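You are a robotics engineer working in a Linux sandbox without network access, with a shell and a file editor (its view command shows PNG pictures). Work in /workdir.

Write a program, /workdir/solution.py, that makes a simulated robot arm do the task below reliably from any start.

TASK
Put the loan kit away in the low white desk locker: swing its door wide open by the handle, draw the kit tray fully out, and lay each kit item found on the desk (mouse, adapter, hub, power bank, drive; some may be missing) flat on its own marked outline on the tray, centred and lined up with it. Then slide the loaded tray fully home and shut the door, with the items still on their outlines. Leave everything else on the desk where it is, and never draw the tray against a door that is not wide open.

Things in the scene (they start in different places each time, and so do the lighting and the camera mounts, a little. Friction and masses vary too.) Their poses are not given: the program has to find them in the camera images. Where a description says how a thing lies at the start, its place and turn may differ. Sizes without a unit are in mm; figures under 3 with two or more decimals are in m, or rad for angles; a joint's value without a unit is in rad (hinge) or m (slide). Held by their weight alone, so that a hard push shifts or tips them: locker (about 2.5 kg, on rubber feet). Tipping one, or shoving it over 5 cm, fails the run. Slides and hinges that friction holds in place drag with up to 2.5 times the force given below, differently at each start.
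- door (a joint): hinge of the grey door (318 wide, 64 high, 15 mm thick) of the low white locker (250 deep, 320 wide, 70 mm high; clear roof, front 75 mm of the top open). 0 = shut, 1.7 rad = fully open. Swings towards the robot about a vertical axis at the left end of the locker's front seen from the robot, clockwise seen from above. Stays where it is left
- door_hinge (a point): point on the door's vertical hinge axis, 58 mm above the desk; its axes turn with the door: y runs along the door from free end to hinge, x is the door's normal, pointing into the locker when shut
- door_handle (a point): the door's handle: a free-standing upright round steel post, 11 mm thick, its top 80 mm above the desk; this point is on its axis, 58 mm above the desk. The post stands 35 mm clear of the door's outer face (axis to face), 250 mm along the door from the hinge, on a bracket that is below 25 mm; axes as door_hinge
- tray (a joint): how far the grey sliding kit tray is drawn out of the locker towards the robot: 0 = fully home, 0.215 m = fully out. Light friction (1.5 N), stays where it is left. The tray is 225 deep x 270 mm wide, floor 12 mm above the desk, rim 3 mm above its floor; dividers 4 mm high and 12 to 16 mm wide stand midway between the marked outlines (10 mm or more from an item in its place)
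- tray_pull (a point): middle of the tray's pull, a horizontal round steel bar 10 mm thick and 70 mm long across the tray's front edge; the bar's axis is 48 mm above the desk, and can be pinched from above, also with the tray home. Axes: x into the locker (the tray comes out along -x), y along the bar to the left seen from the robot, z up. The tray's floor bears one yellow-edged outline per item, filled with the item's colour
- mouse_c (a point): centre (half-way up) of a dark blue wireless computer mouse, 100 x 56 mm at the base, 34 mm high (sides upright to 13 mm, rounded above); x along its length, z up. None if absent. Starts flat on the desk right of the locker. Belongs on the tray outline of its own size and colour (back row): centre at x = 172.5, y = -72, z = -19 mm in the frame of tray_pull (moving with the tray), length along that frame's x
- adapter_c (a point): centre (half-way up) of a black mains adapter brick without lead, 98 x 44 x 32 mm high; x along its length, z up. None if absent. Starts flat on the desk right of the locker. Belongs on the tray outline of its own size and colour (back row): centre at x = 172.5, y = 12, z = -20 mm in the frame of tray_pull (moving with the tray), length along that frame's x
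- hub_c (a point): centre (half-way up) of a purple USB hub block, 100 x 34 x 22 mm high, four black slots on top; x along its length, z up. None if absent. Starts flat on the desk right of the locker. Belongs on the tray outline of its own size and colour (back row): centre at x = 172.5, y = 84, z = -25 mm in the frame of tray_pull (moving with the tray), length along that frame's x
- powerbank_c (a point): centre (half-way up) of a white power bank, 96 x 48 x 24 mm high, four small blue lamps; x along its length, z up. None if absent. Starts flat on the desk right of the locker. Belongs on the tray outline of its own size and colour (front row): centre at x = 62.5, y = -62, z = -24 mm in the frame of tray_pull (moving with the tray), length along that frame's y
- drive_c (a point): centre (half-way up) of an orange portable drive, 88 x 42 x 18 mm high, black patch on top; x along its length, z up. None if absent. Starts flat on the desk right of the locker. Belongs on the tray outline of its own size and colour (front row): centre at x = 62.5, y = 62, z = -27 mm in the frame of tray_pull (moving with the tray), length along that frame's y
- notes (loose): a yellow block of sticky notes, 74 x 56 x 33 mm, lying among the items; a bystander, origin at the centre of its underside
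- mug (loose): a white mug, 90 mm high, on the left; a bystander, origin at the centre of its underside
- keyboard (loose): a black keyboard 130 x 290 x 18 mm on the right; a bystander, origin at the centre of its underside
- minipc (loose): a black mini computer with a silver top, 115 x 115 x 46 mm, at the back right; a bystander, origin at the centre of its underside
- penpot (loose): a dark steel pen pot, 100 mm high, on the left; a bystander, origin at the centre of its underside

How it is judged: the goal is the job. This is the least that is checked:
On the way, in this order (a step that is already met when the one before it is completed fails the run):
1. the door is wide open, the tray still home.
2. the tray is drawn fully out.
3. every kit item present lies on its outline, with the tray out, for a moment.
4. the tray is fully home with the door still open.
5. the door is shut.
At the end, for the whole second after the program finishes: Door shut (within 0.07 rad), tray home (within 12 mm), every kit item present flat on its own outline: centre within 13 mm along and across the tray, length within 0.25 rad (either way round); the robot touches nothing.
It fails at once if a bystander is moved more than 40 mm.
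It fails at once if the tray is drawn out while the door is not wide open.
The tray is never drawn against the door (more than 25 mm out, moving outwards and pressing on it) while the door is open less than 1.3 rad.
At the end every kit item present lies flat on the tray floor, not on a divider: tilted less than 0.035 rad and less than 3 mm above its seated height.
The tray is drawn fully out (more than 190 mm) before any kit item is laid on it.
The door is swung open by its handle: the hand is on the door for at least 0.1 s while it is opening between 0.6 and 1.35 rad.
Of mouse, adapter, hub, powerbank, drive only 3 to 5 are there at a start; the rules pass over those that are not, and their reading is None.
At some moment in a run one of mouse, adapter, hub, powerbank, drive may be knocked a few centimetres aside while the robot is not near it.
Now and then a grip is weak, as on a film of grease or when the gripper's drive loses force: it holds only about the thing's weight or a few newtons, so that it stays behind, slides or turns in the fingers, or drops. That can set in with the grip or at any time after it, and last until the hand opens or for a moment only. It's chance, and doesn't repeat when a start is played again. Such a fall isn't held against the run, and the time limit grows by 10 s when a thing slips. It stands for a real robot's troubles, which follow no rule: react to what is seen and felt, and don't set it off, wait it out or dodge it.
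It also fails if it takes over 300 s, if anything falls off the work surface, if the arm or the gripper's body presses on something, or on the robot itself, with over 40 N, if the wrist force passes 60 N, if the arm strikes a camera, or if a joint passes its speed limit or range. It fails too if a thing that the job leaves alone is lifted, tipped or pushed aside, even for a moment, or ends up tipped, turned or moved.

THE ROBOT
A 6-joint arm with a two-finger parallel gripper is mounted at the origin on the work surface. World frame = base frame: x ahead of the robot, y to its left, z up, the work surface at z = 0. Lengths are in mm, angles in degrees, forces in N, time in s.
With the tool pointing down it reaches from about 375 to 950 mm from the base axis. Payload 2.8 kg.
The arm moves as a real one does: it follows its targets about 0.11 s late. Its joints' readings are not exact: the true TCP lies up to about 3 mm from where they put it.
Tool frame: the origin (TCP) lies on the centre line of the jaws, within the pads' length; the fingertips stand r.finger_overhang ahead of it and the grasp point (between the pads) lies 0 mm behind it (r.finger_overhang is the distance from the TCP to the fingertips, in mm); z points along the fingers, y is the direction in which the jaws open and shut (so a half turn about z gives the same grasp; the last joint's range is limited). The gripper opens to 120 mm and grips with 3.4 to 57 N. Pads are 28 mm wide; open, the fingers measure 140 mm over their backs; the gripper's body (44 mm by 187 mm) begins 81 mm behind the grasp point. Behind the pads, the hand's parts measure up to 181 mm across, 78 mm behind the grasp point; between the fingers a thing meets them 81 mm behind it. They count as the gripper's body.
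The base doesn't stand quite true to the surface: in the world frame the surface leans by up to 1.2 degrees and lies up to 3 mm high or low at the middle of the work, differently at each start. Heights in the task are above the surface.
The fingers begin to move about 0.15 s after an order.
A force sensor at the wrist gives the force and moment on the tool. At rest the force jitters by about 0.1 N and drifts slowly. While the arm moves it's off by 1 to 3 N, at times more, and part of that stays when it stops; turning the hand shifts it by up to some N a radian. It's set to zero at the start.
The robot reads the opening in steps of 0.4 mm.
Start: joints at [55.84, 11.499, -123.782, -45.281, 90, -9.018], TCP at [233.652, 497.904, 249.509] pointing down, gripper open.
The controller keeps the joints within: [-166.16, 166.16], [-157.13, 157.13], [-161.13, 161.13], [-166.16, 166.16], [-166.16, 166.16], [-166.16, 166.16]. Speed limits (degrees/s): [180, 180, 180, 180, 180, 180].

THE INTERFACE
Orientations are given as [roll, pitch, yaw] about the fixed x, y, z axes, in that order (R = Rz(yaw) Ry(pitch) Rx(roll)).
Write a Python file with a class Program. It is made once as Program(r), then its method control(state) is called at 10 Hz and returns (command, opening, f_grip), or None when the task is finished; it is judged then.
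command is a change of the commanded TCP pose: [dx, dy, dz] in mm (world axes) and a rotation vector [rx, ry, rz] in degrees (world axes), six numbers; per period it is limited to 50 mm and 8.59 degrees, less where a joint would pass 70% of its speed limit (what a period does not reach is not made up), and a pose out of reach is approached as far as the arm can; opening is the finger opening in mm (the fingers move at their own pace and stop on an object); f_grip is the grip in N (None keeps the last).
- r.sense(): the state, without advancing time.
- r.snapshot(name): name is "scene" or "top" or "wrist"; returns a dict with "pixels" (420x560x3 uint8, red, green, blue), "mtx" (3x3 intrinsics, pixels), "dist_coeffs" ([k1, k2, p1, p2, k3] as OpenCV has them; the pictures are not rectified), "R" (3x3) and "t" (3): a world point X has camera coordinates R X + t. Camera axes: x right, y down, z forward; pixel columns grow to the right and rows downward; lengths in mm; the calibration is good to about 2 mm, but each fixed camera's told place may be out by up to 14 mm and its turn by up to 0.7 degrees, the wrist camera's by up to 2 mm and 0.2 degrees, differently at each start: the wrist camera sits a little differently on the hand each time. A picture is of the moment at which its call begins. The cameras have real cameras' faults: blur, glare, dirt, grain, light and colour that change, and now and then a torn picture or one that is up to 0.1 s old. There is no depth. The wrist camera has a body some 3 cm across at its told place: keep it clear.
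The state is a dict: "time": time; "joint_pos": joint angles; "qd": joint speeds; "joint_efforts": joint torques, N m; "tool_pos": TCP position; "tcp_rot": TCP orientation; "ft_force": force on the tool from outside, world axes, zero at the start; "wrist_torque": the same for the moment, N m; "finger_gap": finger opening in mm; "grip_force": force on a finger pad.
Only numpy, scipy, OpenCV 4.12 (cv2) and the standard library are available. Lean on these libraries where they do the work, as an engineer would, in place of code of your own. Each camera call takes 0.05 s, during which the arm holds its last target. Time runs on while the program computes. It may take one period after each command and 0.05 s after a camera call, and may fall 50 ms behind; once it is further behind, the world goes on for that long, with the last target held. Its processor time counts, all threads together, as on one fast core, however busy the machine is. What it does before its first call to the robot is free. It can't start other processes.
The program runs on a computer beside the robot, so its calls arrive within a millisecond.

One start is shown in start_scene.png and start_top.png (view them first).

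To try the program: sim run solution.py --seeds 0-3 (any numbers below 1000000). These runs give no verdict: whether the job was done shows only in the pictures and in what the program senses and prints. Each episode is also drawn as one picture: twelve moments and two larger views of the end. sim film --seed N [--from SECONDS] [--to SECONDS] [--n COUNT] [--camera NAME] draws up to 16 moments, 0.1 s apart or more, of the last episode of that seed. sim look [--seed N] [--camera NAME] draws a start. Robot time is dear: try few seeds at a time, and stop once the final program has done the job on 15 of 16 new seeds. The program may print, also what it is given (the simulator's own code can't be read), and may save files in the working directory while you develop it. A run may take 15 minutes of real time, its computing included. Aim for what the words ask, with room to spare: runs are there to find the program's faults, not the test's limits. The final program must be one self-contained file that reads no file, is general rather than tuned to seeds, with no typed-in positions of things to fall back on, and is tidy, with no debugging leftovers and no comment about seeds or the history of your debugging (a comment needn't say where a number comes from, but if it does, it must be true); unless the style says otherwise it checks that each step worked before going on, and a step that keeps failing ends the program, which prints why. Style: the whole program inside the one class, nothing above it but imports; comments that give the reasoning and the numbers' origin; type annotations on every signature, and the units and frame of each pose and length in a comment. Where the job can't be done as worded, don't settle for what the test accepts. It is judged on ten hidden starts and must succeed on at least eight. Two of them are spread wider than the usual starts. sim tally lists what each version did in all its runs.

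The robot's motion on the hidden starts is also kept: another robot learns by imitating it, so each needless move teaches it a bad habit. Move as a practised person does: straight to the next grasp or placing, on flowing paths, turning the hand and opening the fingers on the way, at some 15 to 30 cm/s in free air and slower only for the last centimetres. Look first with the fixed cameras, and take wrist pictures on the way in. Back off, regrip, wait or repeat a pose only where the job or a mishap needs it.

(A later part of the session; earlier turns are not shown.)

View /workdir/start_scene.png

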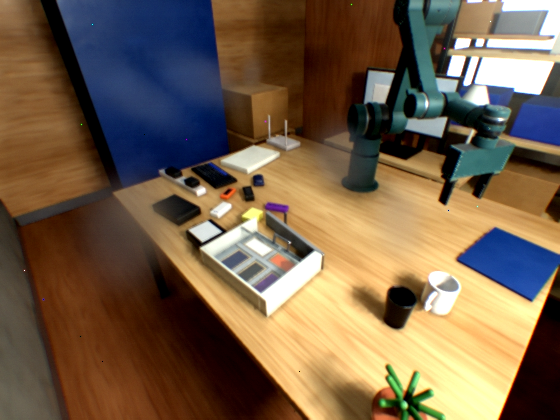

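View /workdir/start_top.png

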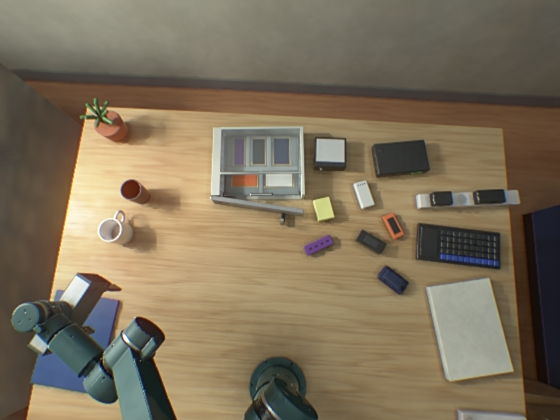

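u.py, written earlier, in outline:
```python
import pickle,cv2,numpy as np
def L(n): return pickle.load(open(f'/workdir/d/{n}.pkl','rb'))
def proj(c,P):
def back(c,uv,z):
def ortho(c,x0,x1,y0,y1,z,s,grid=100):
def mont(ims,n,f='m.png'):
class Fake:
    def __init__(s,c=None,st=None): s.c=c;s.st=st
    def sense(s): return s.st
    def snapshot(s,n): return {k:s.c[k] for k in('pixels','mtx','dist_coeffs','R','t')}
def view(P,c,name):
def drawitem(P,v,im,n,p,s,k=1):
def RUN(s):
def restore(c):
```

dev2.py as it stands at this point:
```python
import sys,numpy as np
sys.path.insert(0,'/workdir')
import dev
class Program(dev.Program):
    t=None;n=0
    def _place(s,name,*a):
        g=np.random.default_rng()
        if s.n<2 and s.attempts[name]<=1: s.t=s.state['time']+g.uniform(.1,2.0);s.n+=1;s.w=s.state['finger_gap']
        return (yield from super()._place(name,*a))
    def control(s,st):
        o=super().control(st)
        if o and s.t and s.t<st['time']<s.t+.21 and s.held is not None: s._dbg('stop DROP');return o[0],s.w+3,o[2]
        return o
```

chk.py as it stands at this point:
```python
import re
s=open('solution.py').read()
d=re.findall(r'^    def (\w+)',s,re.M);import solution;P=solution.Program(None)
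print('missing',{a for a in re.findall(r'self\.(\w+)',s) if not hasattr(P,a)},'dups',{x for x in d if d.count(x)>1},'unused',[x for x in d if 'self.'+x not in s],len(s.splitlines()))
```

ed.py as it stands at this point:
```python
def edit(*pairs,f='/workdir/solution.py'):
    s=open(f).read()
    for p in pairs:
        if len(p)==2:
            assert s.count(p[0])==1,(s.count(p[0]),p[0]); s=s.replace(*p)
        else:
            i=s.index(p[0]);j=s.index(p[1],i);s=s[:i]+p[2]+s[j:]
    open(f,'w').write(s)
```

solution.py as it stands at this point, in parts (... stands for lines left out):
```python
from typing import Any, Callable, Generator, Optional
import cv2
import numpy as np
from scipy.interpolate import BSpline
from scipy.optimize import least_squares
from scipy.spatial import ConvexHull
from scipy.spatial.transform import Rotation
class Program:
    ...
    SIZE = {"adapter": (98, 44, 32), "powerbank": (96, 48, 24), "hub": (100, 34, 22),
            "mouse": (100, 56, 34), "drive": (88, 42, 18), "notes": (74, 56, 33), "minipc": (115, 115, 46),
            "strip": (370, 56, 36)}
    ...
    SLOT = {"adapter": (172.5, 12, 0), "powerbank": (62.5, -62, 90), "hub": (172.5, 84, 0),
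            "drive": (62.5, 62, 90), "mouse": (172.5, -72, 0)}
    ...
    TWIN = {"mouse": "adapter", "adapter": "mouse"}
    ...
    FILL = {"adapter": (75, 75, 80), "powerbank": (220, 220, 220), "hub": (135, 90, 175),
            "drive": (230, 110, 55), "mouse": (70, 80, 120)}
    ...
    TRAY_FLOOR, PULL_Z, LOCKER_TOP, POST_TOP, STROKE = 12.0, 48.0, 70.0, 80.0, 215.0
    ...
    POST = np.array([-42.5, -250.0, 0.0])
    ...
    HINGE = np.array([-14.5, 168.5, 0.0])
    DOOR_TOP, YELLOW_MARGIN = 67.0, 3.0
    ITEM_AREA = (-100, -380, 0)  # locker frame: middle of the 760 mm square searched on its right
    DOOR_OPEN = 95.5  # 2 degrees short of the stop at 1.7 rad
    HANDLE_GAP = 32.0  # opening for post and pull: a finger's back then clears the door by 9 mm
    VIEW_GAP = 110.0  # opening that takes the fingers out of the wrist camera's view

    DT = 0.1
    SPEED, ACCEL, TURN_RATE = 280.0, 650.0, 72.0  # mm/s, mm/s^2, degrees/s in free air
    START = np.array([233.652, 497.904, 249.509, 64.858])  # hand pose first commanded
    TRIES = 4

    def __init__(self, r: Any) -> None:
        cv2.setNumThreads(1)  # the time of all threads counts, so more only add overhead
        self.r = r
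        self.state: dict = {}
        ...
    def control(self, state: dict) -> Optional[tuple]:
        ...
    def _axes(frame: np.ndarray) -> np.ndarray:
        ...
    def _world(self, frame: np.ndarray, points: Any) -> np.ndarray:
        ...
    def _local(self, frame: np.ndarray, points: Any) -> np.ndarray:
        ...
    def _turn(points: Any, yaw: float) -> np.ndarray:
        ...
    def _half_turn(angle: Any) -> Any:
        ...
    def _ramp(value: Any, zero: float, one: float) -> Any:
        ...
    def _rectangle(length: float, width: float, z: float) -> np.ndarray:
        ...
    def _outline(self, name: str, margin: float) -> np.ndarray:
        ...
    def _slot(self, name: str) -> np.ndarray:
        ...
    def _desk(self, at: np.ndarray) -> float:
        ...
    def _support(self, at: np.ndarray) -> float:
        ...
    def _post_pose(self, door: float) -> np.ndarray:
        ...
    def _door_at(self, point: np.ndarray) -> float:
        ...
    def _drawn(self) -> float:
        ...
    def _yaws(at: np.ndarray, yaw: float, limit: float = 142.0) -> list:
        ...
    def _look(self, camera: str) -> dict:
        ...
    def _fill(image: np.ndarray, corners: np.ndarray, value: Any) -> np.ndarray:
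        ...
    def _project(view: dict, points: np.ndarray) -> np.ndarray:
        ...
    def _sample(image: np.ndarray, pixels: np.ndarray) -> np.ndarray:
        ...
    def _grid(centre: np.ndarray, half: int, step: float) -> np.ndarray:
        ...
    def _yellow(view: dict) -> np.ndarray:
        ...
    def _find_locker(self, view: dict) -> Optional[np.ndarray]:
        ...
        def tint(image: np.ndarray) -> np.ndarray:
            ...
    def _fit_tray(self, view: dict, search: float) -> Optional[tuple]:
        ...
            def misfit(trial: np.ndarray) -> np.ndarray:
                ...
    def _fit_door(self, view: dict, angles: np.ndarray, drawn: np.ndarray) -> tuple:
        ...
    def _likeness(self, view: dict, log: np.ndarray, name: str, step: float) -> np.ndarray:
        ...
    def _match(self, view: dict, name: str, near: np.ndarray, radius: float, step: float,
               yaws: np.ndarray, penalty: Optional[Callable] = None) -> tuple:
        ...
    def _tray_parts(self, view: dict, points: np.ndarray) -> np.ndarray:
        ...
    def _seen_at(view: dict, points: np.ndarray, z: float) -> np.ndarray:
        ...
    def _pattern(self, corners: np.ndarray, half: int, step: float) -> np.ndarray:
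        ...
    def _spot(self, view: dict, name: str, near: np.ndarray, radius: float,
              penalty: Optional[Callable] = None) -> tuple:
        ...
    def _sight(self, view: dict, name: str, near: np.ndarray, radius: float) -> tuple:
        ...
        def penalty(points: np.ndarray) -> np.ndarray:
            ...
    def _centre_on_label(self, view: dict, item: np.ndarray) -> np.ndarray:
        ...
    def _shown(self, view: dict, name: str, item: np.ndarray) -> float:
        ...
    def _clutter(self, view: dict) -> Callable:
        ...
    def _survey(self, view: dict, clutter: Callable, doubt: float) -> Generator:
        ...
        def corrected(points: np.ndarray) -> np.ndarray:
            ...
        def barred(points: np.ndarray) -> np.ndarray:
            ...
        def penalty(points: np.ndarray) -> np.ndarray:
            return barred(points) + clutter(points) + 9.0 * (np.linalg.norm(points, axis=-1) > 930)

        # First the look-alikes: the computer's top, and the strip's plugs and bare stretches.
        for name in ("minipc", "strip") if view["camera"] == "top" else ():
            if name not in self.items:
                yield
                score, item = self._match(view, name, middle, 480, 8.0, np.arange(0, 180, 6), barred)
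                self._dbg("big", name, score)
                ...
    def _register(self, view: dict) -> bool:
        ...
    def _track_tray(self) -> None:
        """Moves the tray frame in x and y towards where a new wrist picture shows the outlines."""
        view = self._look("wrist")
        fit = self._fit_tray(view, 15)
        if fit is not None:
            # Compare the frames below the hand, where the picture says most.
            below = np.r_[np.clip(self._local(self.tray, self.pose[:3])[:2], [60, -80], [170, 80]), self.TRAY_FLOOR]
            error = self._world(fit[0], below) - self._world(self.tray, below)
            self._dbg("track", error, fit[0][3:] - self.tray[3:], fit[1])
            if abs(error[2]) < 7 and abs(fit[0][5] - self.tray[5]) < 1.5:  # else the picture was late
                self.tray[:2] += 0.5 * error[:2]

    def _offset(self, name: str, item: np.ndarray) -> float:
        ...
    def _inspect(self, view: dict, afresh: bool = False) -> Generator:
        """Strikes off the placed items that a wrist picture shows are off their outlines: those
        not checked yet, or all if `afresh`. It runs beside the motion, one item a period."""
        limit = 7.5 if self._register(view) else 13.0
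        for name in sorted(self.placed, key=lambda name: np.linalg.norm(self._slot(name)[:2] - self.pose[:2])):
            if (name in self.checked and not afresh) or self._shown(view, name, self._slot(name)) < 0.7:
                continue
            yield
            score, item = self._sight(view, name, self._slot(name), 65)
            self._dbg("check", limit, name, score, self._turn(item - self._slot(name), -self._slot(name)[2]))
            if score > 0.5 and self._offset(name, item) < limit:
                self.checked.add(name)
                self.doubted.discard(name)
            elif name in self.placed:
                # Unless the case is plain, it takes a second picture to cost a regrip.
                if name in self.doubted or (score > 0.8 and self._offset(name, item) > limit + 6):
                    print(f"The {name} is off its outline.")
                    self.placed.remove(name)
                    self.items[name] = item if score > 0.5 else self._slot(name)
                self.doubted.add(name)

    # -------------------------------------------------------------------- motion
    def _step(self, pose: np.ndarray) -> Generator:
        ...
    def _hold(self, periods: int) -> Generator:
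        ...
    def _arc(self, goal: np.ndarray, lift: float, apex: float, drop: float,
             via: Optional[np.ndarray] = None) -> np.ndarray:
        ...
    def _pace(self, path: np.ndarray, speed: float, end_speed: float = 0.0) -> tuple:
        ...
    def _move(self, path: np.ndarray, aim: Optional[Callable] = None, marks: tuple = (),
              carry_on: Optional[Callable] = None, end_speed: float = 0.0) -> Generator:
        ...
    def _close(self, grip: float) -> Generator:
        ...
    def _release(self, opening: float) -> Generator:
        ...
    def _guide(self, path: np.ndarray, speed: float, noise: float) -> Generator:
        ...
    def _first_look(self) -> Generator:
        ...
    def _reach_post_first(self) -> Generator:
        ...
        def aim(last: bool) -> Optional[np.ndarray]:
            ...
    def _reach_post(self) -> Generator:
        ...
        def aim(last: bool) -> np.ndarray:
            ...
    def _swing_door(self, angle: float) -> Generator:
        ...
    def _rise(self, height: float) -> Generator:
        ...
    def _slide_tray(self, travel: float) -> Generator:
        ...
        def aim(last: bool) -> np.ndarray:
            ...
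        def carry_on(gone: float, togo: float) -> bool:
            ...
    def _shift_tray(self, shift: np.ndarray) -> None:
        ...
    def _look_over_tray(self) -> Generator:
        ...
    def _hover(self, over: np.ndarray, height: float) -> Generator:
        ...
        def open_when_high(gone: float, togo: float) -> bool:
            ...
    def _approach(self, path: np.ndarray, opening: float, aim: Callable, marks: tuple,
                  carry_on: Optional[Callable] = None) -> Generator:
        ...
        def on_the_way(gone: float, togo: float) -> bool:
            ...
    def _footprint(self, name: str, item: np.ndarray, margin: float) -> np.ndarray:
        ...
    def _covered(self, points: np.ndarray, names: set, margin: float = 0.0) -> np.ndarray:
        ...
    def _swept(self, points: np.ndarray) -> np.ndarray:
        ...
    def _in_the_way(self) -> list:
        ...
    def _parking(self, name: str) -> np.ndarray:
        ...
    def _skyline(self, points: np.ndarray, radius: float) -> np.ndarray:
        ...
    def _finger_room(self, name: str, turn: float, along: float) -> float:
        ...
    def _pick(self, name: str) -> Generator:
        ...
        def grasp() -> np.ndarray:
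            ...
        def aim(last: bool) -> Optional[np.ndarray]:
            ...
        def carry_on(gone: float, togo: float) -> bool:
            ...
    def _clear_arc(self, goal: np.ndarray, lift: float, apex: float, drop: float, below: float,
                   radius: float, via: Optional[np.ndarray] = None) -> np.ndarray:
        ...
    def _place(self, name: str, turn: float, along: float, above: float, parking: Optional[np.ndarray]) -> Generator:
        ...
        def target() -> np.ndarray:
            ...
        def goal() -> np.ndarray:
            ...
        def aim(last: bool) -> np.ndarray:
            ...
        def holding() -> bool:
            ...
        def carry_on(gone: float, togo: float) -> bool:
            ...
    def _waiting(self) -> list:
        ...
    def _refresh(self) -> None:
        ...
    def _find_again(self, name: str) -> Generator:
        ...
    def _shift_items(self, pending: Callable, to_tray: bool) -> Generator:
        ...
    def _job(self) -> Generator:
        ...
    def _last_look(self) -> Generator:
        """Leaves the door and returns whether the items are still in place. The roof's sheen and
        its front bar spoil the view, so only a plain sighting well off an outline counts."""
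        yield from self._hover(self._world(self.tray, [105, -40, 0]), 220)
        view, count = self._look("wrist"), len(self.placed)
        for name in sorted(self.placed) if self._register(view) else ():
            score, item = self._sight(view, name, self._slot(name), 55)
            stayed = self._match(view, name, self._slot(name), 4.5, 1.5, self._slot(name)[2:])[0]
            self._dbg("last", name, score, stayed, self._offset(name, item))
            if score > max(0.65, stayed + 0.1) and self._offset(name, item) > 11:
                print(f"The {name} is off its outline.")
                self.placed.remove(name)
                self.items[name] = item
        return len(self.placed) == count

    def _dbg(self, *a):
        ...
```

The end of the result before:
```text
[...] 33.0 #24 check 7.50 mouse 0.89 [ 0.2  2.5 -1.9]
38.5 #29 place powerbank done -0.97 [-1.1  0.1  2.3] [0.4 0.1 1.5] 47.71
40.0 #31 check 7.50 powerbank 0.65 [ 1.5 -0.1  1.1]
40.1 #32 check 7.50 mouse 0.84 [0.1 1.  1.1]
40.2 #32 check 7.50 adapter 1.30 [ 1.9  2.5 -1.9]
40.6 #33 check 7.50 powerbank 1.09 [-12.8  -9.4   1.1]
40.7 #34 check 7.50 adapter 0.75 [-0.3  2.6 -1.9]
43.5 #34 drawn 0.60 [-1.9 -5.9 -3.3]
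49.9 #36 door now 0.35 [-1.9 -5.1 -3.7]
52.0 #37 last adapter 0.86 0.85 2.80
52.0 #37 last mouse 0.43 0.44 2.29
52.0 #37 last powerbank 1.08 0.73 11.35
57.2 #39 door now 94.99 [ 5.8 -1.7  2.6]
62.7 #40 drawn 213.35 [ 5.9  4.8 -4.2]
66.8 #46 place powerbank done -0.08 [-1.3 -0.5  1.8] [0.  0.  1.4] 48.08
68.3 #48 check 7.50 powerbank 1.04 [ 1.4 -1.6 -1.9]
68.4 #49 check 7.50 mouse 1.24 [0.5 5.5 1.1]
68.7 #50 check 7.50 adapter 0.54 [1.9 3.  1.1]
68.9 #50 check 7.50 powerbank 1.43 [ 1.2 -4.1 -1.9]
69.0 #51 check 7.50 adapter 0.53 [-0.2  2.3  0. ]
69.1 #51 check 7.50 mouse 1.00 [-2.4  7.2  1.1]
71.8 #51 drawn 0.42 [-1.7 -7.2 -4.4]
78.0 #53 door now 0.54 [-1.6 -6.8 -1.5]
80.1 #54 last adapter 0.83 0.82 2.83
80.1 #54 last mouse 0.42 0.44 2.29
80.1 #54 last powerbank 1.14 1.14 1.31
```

```bash
cd /workdir && cat > e.py <<'E'
from ed import edit
edit(('''(score > 0.8 and self._offset(name, item) > limit + 6)''','''(score > 0.8 and self._offset(name, item) > limit + 5)'''),
('''                self.doubted.add(name)
''','''                self.doubted.add(name)
                self.checked.discard(name)
'''),
('''        its front bar spoil the view, so only a plain sighting well off an outline counts."""''',
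'''        its front bar spoil the view, so only a plain sighting a knock's length off an outline counts."""'''),
('''        for name in sorted(self.placed) if self._register(view) else ():
''','''        if not self._register(view):
            print("The tray cannot be made out through the roof; the look before it went home stands.")
            return True
        for name in sorted(self.placed):
'''),
('and self._offset(name, item) > 11:','and 11 < self._offset(name, item) < 75:'))
E
python3 e.py
python3 - <<'E'
from u import *
for s in (9,10,15): 
    st=L(f'r{s}')['L'][0][0];print(st['tool_pos'].tolist(),st['tcp_rot'].tolist())
E
awk 'length>120 && !/_dbg/{print NR": "$0}' solution.py; python3 -m pyflakes solution.py 2>&1 | head
```

```text
[230.8469046269547, 493.86677286035876, 242.75390201690942] [-179.84856805994644, 0.9407646564971321, 64.86492170370816]
[232.6875157299984, 496.58330375949186, 245.79271021860728] [-179.90844734644952, 0.5572448471547556, 64.86412962276853]
[231.2585278897196, 494.3606425215324, 245.4938437489101] [-179.89706572930925, 0.6421661126383269, 64.85801713804311]
511:             log = np.log(cv2.GaussianBlur(self._sample(view["smooth"], self._project(view, grid)).mean(2), (0, 0), 0.8) + 10)
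595:             view["grey"] = np.log(np.percentile(self._sample(view["pixels"], pixels)[free], 65, 0) + 10).astype(np.float32)
828:                 posts.append(self._fit_door(view, np.arange(max(self.door - 10, -1), self.door + 10, 0.25), np.arange(9.0)))
1137:         self.held = np.vstack([self._rectangle(length + 8, width + 2, z) for z in (above, above - height)]) - [along, 0, 0]
```

```bash
cd /workdir && cat > e.py <<'E'
from ed import edit
edit(('''            log = np.log(cv2.GaussianBlur(self._sample(view["smooth"], self._project(view, grid)).mean(2), (0, 0), 0.8) + 10)
            gy, gx = np.gradient(log)''','''            grey = self._sample(view["smooth"], self._project(view, grid)).mean(2)
            gy, gx = np.gradient(np.log(cv2.GaussianBlur(grey, (0, 0), 0.8) + 10))'''),
('''            view["grey"] = np.log(np.percentile(self._sample(view["pixels"], pixels)[free], 65, 0) + 10).astype(np.float32)''',
'''            grey = np.percentile(self._sample(view["pixels"], pixels)[free], 65, 0)
            view["grey"] = np.log(grey + 10).astype(np.float32)'''),
('''                posts.append(self._fit_door(view, np.arange(max(self.door - 10, -1), self.door + 10, 0.25), np.arange(9.0)))''',
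'''                angles = np.arange(max(self.door - 10, -1), self.door + 10, 0.25)
                posts.append(self._fit_door(view, angles, np.arange(9.0)))'''),
('''        self.held = np.vstack([self._rectangle(length + 8, width + 2, z) for z in (above, above - height)]) - [along, 0, 0]''',
'''        faces = [self._rectangle(length + 8, width + 2, z) for z in (above, above - height)]
        self.held = np.vstack(faces) - [along, 0, 0]'''),
('# hand pose first commanded','# hand pose first commanded, from the task'))
E
python3 e.py; cp solution.py sol_dbg.py; sed -i 's/^import solution$/import sol_dbg as solution/' dev.py; grep -n import dev2.py
sed -i "s#f='/workdir/solution.py'#f='/workdir/sol_dbg.py'#" ed.py
cat > strip.py <<'E'
s=open('/workdir/sol_dbg.py').read()
s=s[:s.index('\n    def _dbg')]
open('/workdir/solution.py','w').write(''.join(l for l in s.splitlines(True) if 'self._dbg(' not in l))
import ast;t=ast.parse(open('/workdir/solution.py').read())
for n in ast.walk(t):
    if isinstance(n,ast.FunctionDef):
        if n.returns is None or any(a.annotation is None for a in n.args.args if a.arg!='self'): print('annot',n.name)
        st={x.id for x in ast.walk(n) if isinstance(x,ast.Name) and isinstance(x.ctx,ast.Store)};ld={x.id for x in ast.walk(n) if isinstance(x,ast.Name) and isinstance(x.ctx,ast.Load)}
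        if st-ld-{'_'}: print('unused',n.name,st-ld)
E
python3 strip.py; python3 chk.py; grep -c dbg solution.py; sim run solution.py --seeds 100-103
```

```text
1:import sys,numpy as np
3:import dev
missing set() dups set() unused ['__init__', 'control'] 1288
0
seed 100: ran (47.33 s, 0.88 s of it while the program computed)
  peaks (forces smoothed over 0.04 s; joint_speed as a share of its limit): {'wrist_N': 12.13, 'joint_speed': 0.54}
  printed:
    Put away: hub, mouse, powerbank.
seed 101: ran (68.86 s, 0.66 s of it while the program computed)
  peaks (forces smoothed over 0.04 s; joint_speed as a share of its limit): {'wrist_N': 13.28, 'joint_speed': 0.54}
  printed:
    The adapter slipped from the fingers.
    The hub slipped from the fingers.
    Put away: adapter, drive, hub, mouse, powerbank.
seed 102: ran (46.47 s, 1.02 s of it while the program computed)
  peaks (forces smoothed over 0.04 s; joint_speed as a share of its limit): {'wrist_N': 15.88, 'joint_speed': 0.49}
  printed:
    Put away: adapter, hub, mouse.
seed 103: ran (53.36 s, 1.01 s of it while the program computed)
  peaks (forces smoothed over 0.04 s; joint_speed as a share of its limit): {'wrist_N': 14.92, 'joint_speed': 0.53}
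  printed:
    The powerbank is off its outline.
    Put away: drive, hub, powerbank.
seed 100 drawn, picture: /workdir/pics/film_133_100.png
seed 101 drawn, picture: /workdir/pics/film_133_101.png
seed 102 drawn, picture: /workdir/pics/film_133_102.png
seed 103 drawn, picture: /workdir/pics/film_133_103.png
4 run
```

```bash
cd /workdir && sim film --seed 100 --from 0 --to 0 --n 1 --camera top; sim film --seed 100 --n 2 --camera top; ls -lt pics | head -4; python3 -c "
import cv2,glob,os
for f in sorted(glob.glob('pics/*'),key=os.path.getmtime)[-3:]:print(f,cv2.imread(f).shape)"
```

View /workdir/pics/film_133_101.png

```text
picture: /workdir/pics/part_7_100.png
picture: /workdir/pics/part_8_100.png
total 88828
-rw-r--r-- 1 agent agent  688722 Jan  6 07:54 part_8_100.png
-rw-r--r-- 1 agent agent  377126 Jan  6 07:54 part_7_100.png
-rw-r--r-- 1 agent agent 1962145 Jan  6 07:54 film_133_103.png
pics/film_133_103.png (1125, 1200, 3)
pics/part_7_100.png (450, 1200, 3)
pics/part_8_100.png (450, 1200, 3)
```

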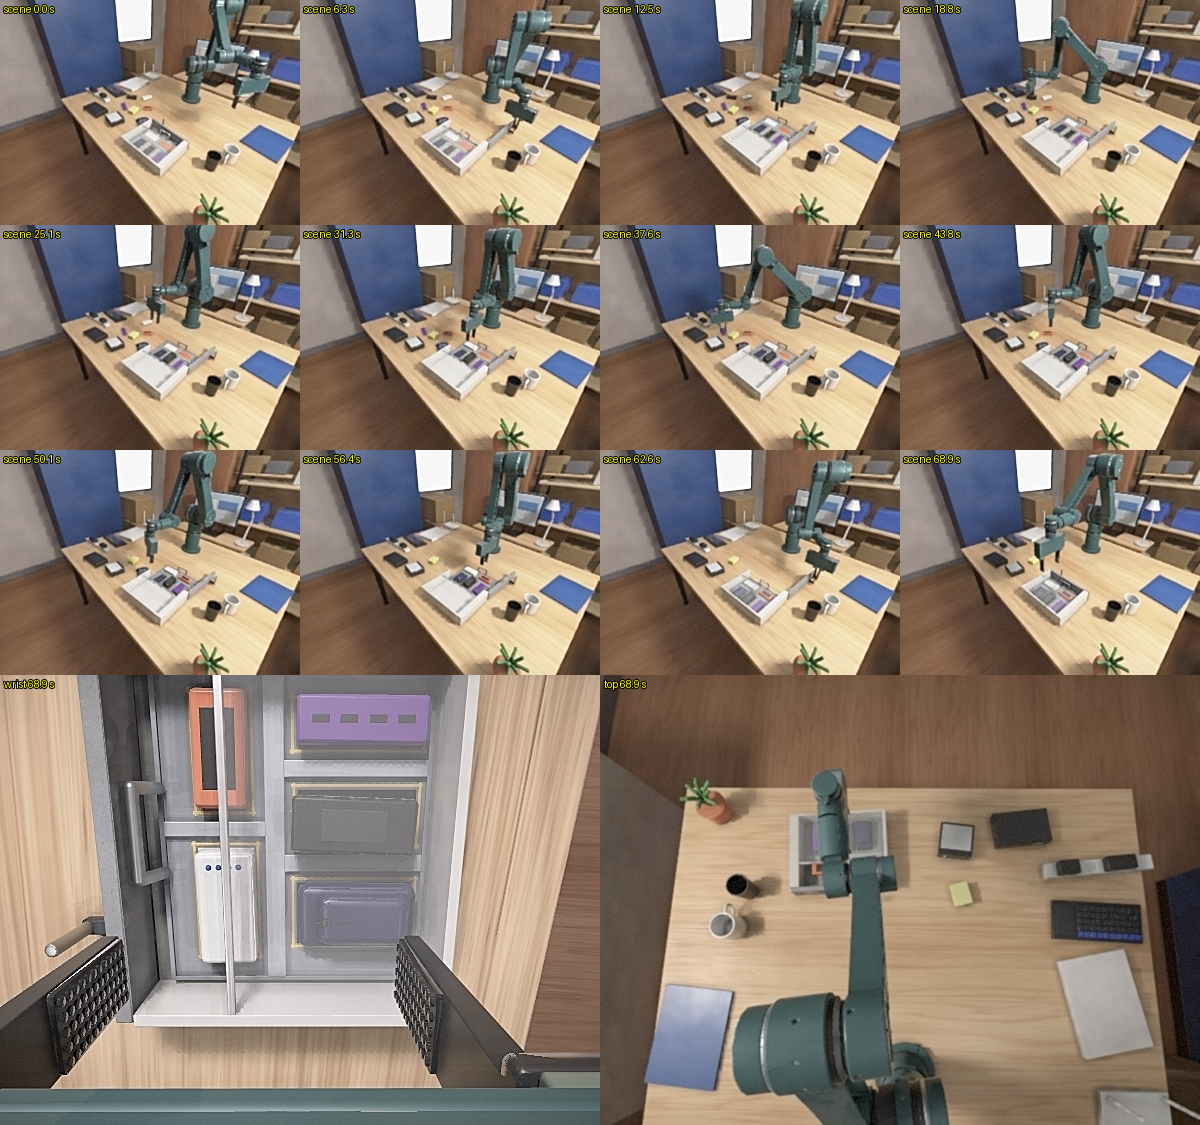

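```bash
cd /workdir && cat > ends.py <<'E'
import sys,cv2,glob,os,subprocess,numpy as np
rows=[]
for s in sys.argv[1:]:
    f=max(glob.glob(f'pics/film_*_{s}.png'),key=os.path.getmtime);w=cv2.imread(f)[675:1075,30:530]
    p=subprocess.run(f'sim film --seed {s} --n 2 --camera top',shell=True,capture_output=True,text=True).stdout.split()[-1]
    t=cv2.imread(p);a,b=t[:,:600],t[:,600:]
    c=[cv2.resize(x[100:340,100:550],(375,200),interpolation=cv2.INTER_AREA) for x in(a,b)]
    im=np.hstack([np.vstack(c),w]);cv2.putText(im,s,(380,390),0,.8,(0,0,255),2);rows.append(im)
if len(rows)%2:rows.append(rows[0]*0)
cv2.imwrite('m.png',np.vstack([np.hstack(rows[i:i+2]) for i in range(0,len(rows),2)]))
E
python3 ends.py 100 101 102 103; sim film --seed 101 --from 21 --to 58 --n 16 --camera wrist
```

View /workdir/m.png

```text
picture: /workdir/pics/part_13_101.png
```

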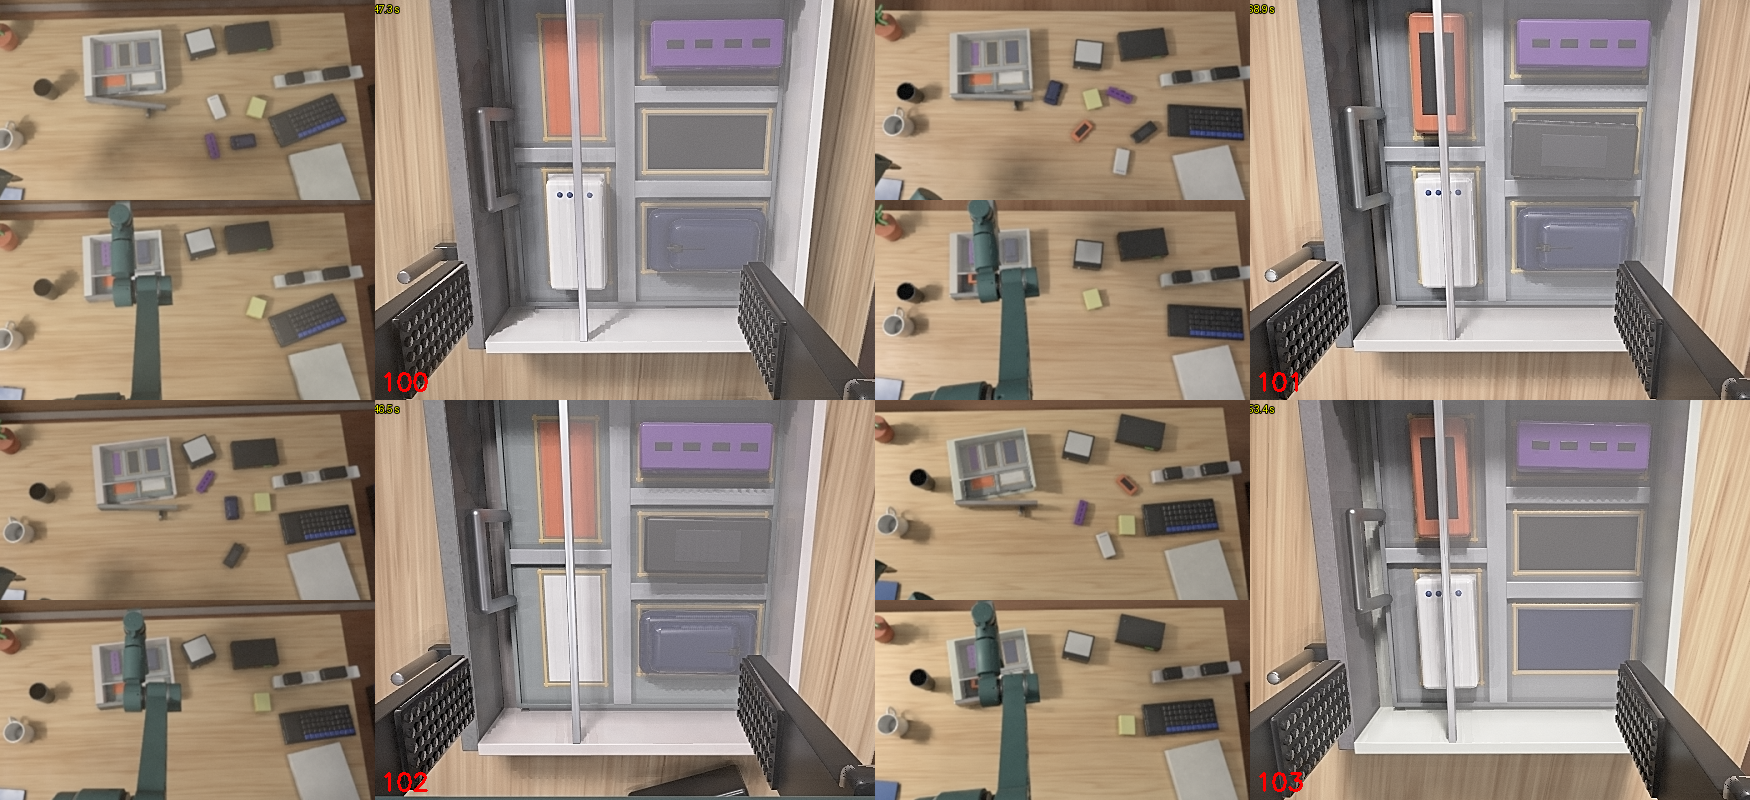

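View /workdir/pics/part_13_101.png

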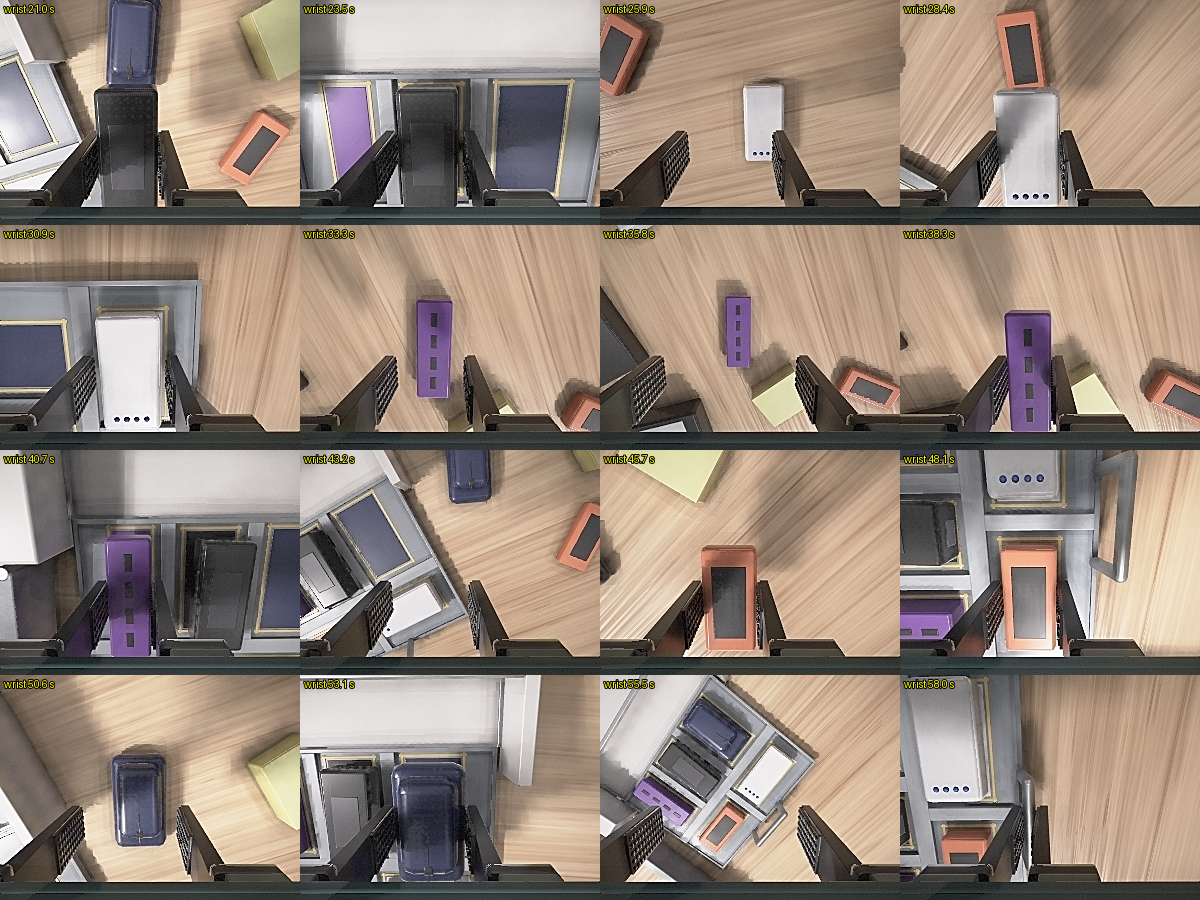

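```bash
cd /workdir && sim run solution.py --seeds 104-107 | grep -v -E "drawn,|printed"; python3 ends.py 104 105 106 107
```

View /workdir/m.png

```text
seed 104: ran (63.69 s, 0.99 s of it while the program computed)
  peaks (forces smoothed over 0.04 s; joint_speed as a share of its limit): {'wrist_N': 12.86, 'joint_speed': 0.57}
    Put away: adapter, drive, hub, powerbank.
seed 105: ran (64.33 s, 0.72 s of it while the program computed)
  peaks (forces smoothed over 0.04 s; joint_speed as a share of its limit): {'wrist_N': 18.13, 'joint_speed': 0.5}
    The drive is off its outline.
    The adapter is off its outline.
    Put away: adapter, drive, mouse, powerbank.
seed 106: ran (74.97 s, 0.77 s of it while the program computed)
  peaks (forces smoothed over 0.04 s; joint_speed as a share of its limit): {'wrist_N': 14.63, 'joint_speed': 0.57}
    The drive slipped from the fingers.
    The hub is off its outline.
    Put away: adapter, drive, hub, mouse, powerbank.
seed 107: ran (52.9 s, 0.6 s of it while the program computed)
  peaks (forces smoothed over 0.04 s; joint_speed as a share of its limit): {'wrist_N': 12.86, 'joint_speed': 0.48}
    Put away: adapter, drive, mouse, powerbank.
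4 run
```

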